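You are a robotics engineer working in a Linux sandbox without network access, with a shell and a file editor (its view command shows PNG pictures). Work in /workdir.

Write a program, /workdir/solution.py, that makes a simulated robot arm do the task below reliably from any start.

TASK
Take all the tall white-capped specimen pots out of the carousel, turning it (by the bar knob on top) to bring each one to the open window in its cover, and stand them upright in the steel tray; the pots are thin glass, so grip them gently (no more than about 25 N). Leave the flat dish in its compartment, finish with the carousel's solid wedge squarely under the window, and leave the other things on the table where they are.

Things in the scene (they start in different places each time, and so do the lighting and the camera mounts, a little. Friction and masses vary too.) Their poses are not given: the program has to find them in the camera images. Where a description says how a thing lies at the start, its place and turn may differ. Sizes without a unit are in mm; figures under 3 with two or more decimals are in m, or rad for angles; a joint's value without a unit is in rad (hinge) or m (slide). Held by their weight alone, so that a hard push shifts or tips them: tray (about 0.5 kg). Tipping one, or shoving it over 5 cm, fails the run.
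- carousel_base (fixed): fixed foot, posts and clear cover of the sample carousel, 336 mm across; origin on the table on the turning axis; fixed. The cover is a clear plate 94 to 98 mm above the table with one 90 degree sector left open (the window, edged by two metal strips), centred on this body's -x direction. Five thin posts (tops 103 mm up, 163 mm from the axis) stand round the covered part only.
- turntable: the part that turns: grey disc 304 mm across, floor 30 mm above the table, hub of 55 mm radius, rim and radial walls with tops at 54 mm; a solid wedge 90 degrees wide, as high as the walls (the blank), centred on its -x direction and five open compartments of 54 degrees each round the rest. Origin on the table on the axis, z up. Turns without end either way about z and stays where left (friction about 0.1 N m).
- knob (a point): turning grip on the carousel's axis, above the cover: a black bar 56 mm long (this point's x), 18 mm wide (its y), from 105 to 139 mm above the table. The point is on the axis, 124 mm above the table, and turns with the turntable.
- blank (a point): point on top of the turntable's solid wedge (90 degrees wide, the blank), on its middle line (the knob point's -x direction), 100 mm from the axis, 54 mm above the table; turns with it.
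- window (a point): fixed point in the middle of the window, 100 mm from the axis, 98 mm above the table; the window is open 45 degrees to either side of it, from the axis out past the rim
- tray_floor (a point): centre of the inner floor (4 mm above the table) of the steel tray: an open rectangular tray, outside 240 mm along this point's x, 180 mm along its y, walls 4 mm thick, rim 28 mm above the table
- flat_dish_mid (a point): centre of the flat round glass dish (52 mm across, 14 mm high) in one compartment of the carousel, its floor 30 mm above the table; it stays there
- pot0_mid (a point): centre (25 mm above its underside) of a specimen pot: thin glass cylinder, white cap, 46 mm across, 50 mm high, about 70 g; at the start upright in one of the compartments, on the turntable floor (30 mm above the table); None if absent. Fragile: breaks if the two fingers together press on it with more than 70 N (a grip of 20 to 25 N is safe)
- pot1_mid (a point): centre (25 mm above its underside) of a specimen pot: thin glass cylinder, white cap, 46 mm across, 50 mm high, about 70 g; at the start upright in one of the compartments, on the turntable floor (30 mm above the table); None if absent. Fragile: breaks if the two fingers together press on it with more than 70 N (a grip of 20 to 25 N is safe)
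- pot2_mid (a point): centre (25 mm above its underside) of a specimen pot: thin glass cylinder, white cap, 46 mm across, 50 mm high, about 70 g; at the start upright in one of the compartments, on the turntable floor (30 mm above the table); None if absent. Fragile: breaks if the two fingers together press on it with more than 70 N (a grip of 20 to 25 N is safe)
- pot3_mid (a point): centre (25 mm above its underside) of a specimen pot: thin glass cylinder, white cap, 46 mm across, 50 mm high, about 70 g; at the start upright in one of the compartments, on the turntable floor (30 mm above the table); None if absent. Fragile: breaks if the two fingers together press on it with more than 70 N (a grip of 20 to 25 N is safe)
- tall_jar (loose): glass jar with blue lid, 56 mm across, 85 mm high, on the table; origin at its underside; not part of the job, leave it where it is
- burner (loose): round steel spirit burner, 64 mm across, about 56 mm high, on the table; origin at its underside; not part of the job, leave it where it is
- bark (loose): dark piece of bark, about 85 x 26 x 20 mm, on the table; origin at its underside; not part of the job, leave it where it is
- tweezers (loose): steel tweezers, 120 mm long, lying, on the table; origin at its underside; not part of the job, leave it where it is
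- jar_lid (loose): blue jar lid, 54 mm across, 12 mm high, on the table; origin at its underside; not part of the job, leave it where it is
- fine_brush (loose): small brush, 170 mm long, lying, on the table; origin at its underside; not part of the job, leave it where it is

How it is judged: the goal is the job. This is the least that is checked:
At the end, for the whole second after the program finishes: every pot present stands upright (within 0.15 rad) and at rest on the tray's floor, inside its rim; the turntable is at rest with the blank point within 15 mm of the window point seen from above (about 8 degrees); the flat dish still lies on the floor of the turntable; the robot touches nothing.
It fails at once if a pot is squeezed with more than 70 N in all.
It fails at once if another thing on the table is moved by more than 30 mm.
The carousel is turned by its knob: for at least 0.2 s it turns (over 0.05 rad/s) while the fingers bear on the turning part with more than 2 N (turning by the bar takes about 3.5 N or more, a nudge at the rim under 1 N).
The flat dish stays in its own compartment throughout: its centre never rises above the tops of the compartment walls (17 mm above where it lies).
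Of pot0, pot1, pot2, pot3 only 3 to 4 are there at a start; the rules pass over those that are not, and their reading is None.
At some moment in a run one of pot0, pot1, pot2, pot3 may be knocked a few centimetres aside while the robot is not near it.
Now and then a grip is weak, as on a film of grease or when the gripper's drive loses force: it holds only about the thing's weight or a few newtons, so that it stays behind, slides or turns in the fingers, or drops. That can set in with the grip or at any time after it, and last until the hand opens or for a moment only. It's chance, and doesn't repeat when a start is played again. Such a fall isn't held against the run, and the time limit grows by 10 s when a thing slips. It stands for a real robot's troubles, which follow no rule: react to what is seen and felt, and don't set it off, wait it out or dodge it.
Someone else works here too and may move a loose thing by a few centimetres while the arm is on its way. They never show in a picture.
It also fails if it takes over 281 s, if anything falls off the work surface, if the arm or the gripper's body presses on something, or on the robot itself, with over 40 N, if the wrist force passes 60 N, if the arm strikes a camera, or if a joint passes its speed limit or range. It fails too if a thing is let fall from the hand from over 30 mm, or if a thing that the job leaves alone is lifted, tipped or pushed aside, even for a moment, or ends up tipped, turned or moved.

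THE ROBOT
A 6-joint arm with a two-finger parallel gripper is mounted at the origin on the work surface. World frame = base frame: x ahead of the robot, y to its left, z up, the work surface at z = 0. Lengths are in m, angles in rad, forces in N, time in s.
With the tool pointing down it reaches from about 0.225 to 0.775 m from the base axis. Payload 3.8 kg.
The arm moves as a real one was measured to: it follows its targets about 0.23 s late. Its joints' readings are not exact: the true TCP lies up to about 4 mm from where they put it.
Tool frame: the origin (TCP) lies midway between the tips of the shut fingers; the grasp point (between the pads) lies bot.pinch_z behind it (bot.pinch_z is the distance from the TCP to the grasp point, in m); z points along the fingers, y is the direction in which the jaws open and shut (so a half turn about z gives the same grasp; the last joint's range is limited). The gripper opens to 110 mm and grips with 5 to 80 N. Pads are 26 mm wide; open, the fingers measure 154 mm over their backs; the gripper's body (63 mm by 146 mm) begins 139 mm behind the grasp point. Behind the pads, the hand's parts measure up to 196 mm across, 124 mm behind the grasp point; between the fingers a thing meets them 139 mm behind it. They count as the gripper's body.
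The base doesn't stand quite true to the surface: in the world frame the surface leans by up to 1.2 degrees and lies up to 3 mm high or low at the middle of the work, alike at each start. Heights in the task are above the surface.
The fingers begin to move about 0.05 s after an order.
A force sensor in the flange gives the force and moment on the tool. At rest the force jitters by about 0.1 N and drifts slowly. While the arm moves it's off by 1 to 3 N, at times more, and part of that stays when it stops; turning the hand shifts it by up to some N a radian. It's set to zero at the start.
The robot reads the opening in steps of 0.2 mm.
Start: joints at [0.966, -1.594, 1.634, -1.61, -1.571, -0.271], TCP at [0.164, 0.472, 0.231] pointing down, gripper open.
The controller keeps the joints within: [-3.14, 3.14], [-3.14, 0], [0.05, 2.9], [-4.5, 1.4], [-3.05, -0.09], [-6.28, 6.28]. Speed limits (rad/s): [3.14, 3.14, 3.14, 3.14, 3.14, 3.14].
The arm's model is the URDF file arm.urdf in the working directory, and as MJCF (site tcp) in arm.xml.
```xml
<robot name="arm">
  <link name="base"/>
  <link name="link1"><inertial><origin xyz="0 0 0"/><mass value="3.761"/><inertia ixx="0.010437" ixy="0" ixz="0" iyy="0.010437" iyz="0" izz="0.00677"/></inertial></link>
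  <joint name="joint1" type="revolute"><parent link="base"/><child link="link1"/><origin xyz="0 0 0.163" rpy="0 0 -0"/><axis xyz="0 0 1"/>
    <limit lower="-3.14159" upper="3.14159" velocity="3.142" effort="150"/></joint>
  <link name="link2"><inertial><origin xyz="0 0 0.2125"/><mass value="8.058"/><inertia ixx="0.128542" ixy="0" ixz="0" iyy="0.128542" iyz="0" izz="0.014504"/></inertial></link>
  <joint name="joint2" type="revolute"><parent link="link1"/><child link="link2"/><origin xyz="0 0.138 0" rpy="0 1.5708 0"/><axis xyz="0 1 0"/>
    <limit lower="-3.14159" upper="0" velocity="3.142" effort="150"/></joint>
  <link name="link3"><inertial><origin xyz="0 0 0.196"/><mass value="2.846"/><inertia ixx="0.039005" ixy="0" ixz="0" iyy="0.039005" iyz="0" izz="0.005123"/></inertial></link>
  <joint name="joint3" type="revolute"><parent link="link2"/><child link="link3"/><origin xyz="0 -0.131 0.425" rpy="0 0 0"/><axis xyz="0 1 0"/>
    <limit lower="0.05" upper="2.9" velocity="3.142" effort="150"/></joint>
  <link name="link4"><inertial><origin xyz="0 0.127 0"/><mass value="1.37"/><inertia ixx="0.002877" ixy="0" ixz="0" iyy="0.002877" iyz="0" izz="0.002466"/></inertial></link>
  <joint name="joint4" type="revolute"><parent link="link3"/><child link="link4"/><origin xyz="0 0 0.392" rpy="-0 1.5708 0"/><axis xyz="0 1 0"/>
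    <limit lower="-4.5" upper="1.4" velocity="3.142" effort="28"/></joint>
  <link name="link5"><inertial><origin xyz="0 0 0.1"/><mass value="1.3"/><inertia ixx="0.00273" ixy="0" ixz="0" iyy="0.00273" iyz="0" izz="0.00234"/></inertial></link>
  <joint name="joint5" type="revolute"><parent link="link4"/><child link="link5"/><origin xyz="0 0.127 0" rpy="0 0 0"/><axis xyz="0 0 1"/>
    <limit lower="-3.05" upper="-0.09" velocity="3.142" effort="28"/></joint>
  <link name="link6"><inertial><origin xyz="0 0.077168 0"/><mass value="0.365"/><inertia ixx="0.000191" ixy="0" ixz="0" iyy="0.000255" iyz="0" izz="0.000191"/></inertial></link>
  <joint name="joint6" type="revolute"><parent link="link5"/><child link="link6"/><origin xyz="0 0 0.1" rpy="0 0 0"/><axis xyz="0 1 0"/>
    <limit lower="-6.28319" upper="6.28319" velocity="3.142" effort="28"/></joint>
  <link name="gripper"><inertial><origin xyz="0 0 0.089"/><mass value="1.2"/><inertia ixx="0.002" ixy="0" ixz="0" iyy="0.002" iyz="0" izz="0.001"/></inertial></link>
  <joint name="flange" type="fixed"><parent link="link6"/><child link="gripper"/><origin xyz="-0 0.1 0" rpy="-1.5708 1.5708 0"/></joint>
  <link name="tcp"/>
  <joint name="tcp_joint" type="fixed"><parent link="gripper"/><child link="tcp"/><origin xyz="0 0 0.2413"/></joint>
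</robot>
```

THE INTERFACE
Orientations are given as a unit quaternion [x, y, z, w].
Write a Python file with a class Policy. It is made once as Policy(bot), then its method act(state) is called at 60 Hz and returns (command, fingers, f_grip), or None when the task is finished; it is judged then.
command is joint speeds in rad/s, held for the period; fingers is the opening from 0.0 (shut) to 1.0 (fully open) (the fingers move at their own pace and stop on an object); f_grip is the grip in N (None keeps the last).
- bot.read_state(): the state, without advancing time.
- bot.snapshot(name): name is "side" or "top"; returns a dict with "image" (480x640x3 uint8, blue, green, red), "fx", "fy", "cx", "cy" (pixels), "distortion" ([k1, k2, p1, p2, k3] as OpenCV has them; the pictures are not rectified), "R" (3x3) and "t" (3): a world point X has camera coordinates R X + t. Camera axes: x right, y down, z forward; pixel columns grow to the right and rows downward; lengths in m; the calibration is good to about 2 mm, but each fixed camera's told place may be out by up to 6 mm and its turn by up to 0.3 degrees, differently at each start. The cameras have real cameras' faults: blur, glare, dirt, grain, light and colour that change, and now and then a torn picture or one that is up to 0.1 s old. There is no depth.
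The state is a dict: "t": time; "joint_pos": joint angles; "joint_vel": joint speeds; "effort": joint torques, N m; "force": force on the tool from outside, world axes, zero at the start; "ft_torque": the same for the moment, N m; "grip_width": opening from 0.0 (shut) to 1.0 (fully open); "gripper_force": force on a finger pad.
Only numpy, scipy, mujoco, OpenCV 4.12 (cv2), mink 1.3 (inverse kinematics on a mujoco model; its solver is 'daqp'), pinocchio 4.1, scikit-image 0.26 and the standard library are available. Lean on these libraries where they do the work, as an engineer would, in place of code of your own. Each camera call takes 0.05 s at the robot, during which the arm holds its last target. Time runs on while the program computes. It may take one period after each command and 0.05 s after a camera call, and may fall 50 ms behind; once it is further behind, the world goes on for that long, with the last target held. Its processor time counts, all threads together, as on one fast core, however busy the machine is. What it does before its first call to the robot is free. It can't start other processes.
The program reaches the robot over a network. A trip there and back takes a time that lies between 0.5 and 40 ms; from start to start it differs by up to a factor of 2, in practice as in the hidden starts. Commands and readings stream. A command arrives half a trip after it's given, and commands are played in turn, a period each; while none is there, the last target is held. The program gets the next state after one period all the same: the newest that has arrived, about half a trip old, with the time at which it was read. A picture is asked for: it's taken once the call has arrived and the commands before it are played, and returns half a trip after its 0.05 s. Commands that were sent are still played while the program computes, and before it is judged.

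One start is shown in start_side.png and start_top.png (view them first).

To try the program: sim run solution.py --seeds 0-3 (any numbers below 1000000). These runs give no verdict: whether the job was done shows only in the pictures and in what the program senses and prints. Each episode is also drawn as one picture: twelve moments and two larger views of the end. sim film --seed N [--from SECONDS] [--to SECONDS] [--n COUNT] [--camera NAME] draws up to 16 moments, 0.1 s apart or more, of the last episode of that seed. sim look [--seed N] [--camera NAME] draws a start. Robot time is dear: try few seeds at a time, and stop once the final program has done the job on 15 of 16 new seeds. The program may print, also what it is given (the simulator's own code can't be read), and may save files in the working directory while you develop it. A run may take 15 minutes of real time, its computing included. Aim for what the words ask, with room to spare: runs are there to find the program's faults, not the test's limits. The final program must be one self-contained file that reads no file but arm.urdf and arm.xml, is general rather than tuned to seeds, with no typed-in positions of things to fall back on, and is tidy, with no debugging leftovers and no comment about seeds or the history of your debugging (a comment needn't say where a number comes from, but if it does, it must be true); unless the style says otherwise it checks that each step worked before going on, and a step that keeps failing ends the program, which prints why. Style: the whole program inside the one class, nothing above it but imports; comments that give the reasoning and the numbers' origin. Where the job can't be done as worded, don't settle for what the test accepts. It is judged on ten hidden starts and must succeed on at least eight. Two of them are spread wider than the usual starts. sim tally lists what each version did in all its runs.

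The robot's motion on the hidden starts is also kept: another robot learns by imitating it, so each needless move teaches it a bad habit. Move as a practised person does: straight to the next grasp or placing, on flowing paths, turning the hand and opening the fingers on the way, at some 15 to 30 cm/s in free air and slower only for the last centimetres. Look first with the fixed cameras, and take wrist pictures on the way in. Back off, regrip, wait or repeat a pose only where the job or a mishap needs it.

View /workdir/start_side.png

View /workdir/start_top.png

```bash
cd /workdir; ls -la; cat arm.xml; sim --help; nproc; which python python3; python3 -c "import matplotlib; print(matplotlib.__version__)"
```

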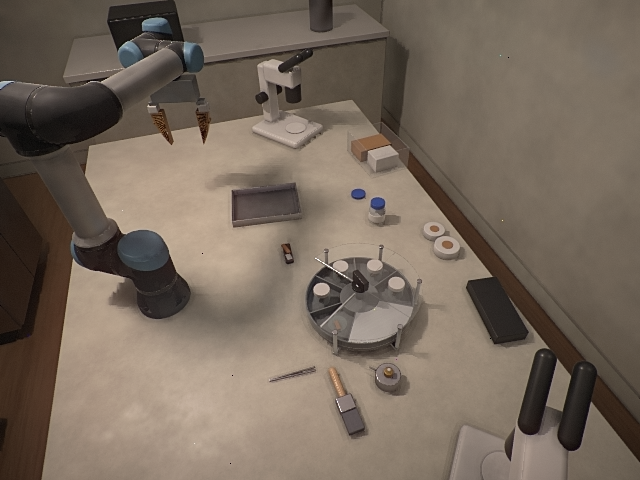

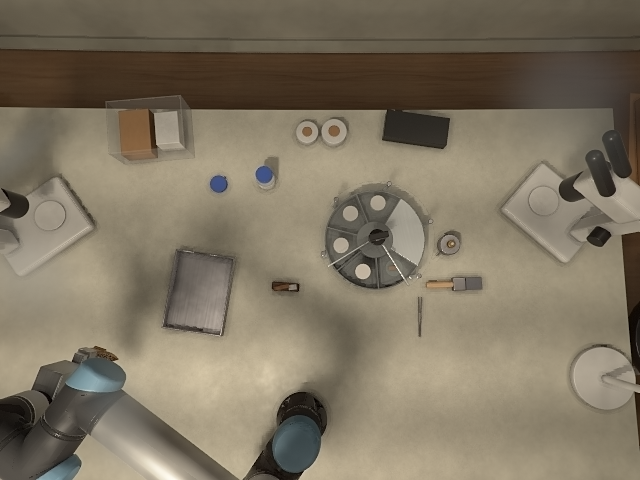

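```text
total 708
drwxr-xr-x  3 agent agent   4096 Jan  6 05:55 .
drwxr-xr-x 23 root  root    4096 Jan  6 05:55 ..
-rw-r--r--  1 agent agent   2853 Jan  1  1970 arm.urdf
-rw-r--r--  1 agent agent   1907 Jan  1  1970 arm.xml
drwxr-xr-x  2 agent agent   4096 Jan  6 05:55 pics
-rw-r--r--  1 agent agent 372870 Jan  1  1970 start_side.png
-rw-r--r--  1 agent agent 326587 Jan  1  1970 start_top.png
<mujoco model="arm">
  <compiler angle="radian" eulerseq="XYZ"/>
  <worldbody>
    <body name="link1" pos="0 0 0.163" euler="0 0 -0">
      <joint name="joint1" axis="0 0 1" range="-3.14159 3.14159" armature="2.93"/>
      <inertial pos="0 0 0" mass="3.761" fullinertia="0.010437 0.010437 0.00677 0 0 0"/>
      <body name="link2" pos="0 0.138 0" euler="0 1.5708 0">
        <joint name="joint2" axis="0 1 0" range="-3.14159 0" armature="2.94"/>
        <inertial pos="0 0 0.2125" mass="8.058" fullinertia="0.128542 0.128542 0.014504 0 0 0"/>
        <body name="link3" pos="0 -0.131 0.425" euler="0 0 0">
          <joint name="joint3" axis="0 1 0" range="0.05 2.9" armature="2.6"/>
          <inertial pos="0 0 0.196" mass="2.846" fullinertia="0.039005 0.039005 0.005123 0 0 0"/>
          <body name="link4" pos="0 0 0.392" euler="-0 1.5708 0">
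            <joint name="joint4" axis="0 1 0" range="-4.5 1.4" armature="0.307"/>
            <inertial pos="0 0.127 0" mass="1.37" fullinertia="0.002877 0.002877 0.002466 0 0 0"/>
            <body name="link5" pos="0 0.127 0" euler="0 0 0">
              <joint name="joint5" axis="0 0 1" range="-3.05 -0.09" armature="0.302"/>
              <inertial pos="0 0 0.1" mass="1.3" fullinertia="0.00273 0.00273 0.00234 0 0 0"/>
              <body name="link6" pos="0 0 0.1" euler="0 0 0">
                <joint name="joint6" axis="0 1 0" range="-6.28319 6.28319" armature="0.292"/>
                <inertial pos="0 0.077168 0" mass="0.365" fullinertia="0.000191 0.000255 0.000191 0 0 0"/>
                <body name="gripper" pos="-0 0.1 0" euler="-1.5708 1.5708 0">
                  <inertial pos="0 0 0.089" mass="1.2" diaginertia="0.002 0.002 0.001"/>
                  <site name="tcp" pos="0 0 0.2413"/>
                </body>
              </body>
            </body>
          </body>
        </body>
      </body>
    </body>
  </worldbody>
</mujoco>usage: sim [-h] {run,look,film,tally} ...

positional arguments:
  {run,look,film,tally}

options:
  -h, --help            show this help message and exit
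4
/bin/python
/bin/python3
Traceback (most recent call last):
  File "<string>", line 1, in <module>
    import matplotlib; print(matplotlib.__version__)
    ^^^^^^^^^^^^^^^^^
ModuleNotFoundError: No module named 'matplotlib'
```

```bash
cd /workdir; for c in run look film tally; do sim $c --help; done; sim tally; ls pics; python3 -c "
import cv2
for n in ['top','side']:
    im=cv2.imread(f'start_{n}.png')
    c=im[160:320,300:460] if n=='top' else im[220:380,285:445]
    cv2.imwrite(f'/tmp/z_{n}.png',cv2.resize(c,None,fx=6,fy=6,interpolation=cv2.INTER_CUBIC))
"
```

View /tmp/z_top.png

View /tmp/z_side.png

```text
usage: sim run [-h] [--seeds SEEDS] [--film] program

positional arguments:
  program

options:
  -h, --help     show this help message and exit
  --seeds SEEDS
  --film
usage: sim look [-h] [--seed SEED] [--camera CAMERA]

options:
  -h, --help       show this help message and exit
  --seed SEED
  --camera CAMERA
usage: sim film [-h] [--seed SEED] [--from START] [--to STOP] [--n N]
                [--camera CAMERA]

options:
  -h, --help       show this help message and exit
  --seed SEED
  --from START
  --to STOP
  --n N
  --camera CAMERA
usage: sim tally [-h] [program]

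positional arguments:
  program

options:
  -h, --help  show this help message and exit
no runs yet
```

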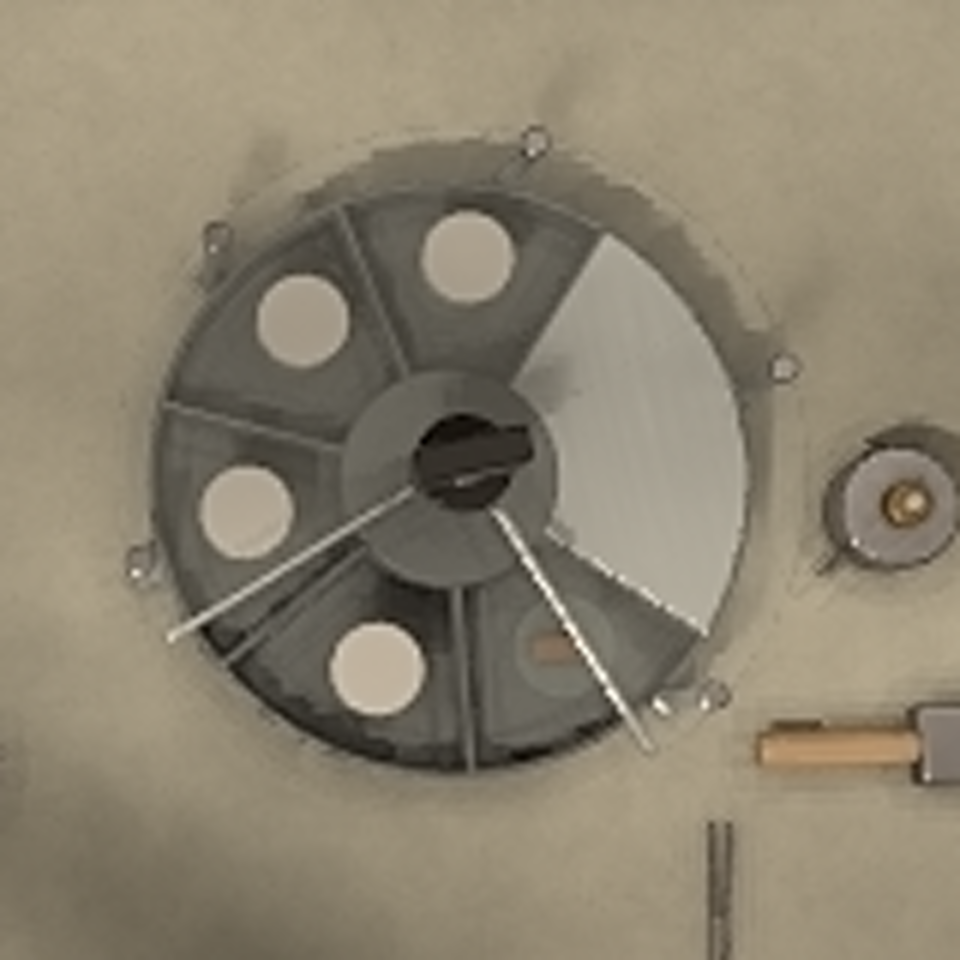

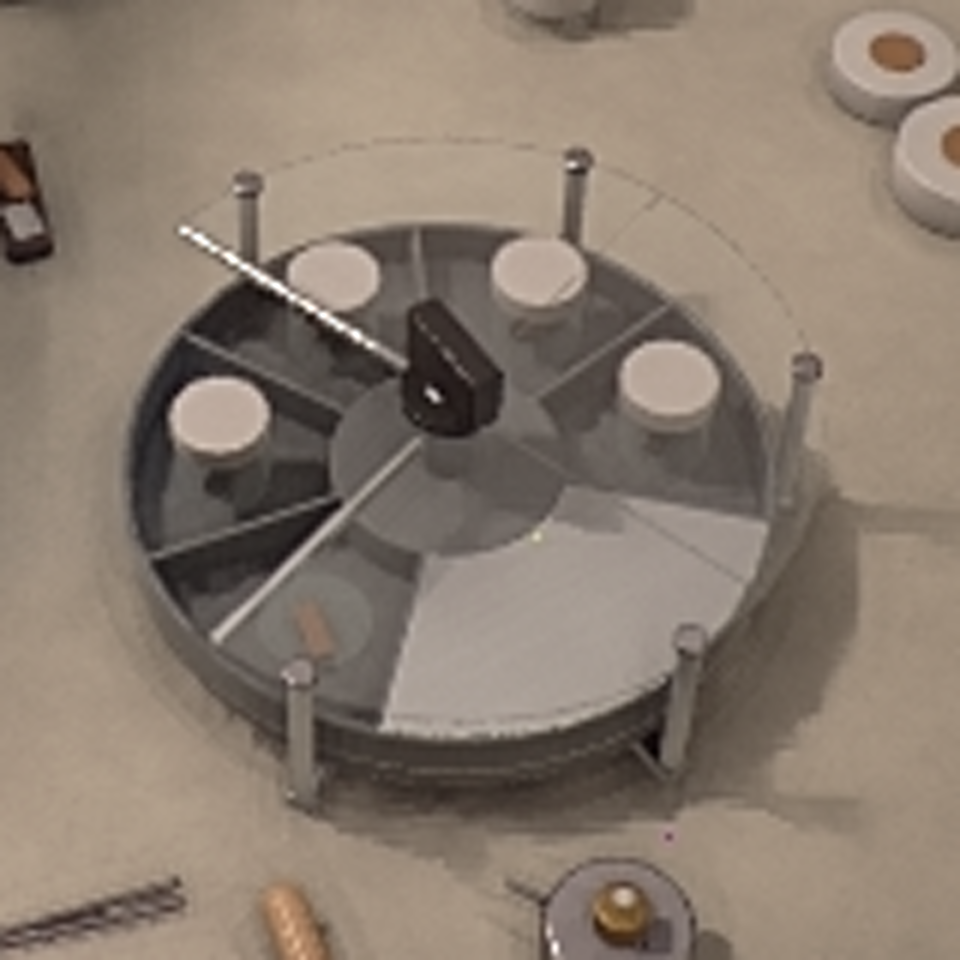

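```bash
cd /workdir; mkdir -p data; cat > probe.py <<'E'
import numpy as np, pickle, time, os
class Policy:
    def __init__(s, bot):
        s.bot=bot
    def act(s, st):
        d={n:[s.bot.snapshot(n) for _ in range(3)] for n in ['top','side']}
        d['st']=st
        print(s.bot.pinch_z, [a for a in dir(s.bot) if not a.startswith('_')], st)
        for n in ['top','side']:
            print({k:v for k,v in d[n][0].items() if k!='image'})
        pickle.dump(d,open(f'data/s_{time.time_ns()}.pkl','wb'))
        return None
E
time sim run probe.py --seeds 0-1; ls data pics; sim look --seed 2
```

```text
seed 0: ran (1.82 s)
  peaks (forces smoothed over 0.04 s; joint_speed as a share of its limit): {'wrist_N': 0.02, 'joint_speed': 0.0}
  printed:
    0.0189 ['MotionError', 'pinch_z', 'read_state', 'snapshot'] {'t': 0.0, 'joint_pos': array([ 0.965688, -1.594308,  1.633824, -1.610292, -1.5708  , -0.27132 ]), 'joint_vel': array([ 0.00092544, -0.00067517, -0.00297761, -0.00025117, -0.00242374,
            0.00036154]), 'effort': array([ 4.67323833e-02, -2.41551079e+01, -2.44994256e+01, -2.79822783e+00,
           -2.93986415e-02,  9.73162647e-03]), 'force': array([0., 0., 0.]), 'ft_torque': array([-6.96674228e-05, -9.80242896e-04,  5.92959122e-04]), 'gripper_force': 0.0, 'grip_width': 1.0004524886877828}
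    {'fx': 399.1, 'fy': 399.1, 'cx': 322.9, 'cy': 250.5, 'distortion': array([0.0277, 0.    , 0.    , 0.    , 0.    ]), 'R': array([[-0.00733943, -0.99983447, -0.01664849],
           [-0.99510173,  0.00894401, -0.09845078],
           [ 0.09858339,  0.01584437, -0.99500265]]), 't': array([-0.06058991,  0.51758867,  1.18941712])}
    {'fx': 431.4, 'fy': 430.9333333333333, 'cx': 329.1466666666667, 'cy': 240.1, 'distortion': array([-5.457e-02,  6.415e-02,  2.800e-04, -1.000e-05, -2.073e-02]), 'R': array([[ 9.51064599e-01, -3.08991912e-01,  3.56900708e-04],
           [-2.13402793e-01, -6.57679613e-01, -7.22438077e-01],
           [ 2.23462249e-01,  6.87009116e-01, -6.91435534e-01]]), 't': array([-0.5053599 ,  0.1366295 ,  1.27444544])}
seed 1: ran (1.81 s)
  peaks (forces smoothed over 0.04 s; joint_speed as a share of its limit): {'wrist_N': 0.02, 'joint_speed': 0.0}
  printed:
    0.0189 ['MotionError', 'pinch_z', 'read_state', 'snapshot'] {'t': 0.0, 'joint_pos': array([ 0.9657  , -1.594296,  1.6338  , -1.610304, -1.5708  , -0.271296]), 'joint_vel': array([-0.00058746,  0.00039132, -0.00265494,  0.00056831,  0.00178617,
            0.00227046]), 'effort': array([ 5.19753259e-02, -2.41868119e+01, -2.44874594e+01, -2.79463731e+00,
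           -2.68177271e-03,  2.25754020e-02]), 'force': array([0., 0., 0.]), 'ft_torque': array([0.01136157, 0.00757394, 0.00428117]), 'gripper_force': 0.0, 'grip_width': 1.0004524886877828}
    {'fx': 399.1, 'fy': 399.1, 'cx': 322.9, 'cy': 250.5, 'distortion': array([0.0277, 0.    , 0.    , 0.    , 0.    ]), 'R': array([[-0.02007812, -0.99956547, -0.02158115],
           [-0.99394124,  0.02228891, -0.10762903],
           [ 0.10806328,  0.0192894 , -0.99395686]]), 't': array([-0.03914157,  0.51421468,  1.20745955])}
    {'fx': 431.4, 'fy': 430.9333333333333, 'cx': 329.1466666666667, 'cy': 240.1, 'distortion': array([-5.457e-02,  6.415e-02,  2.800e-04, -1.000e-05, -2.073e-02]), 'R': array([[ 0.94278129, -0.33244579, -0.02536207],
           [-0.24967007, -0.65352619, -0.71454067],
           [ 0.22097126,  0.67998773, -0.69913403]]), 't': array([-0.49491578,  0.16052899,  1.27674255])}
2 run
data:
s_1799214965232426369.pkl
s_1799214965365292486.pkl

pics:
picture: /workdir/pics/look_1.png

real	0m15.481s
user	0m0.071s
sys	0m0.016s
```

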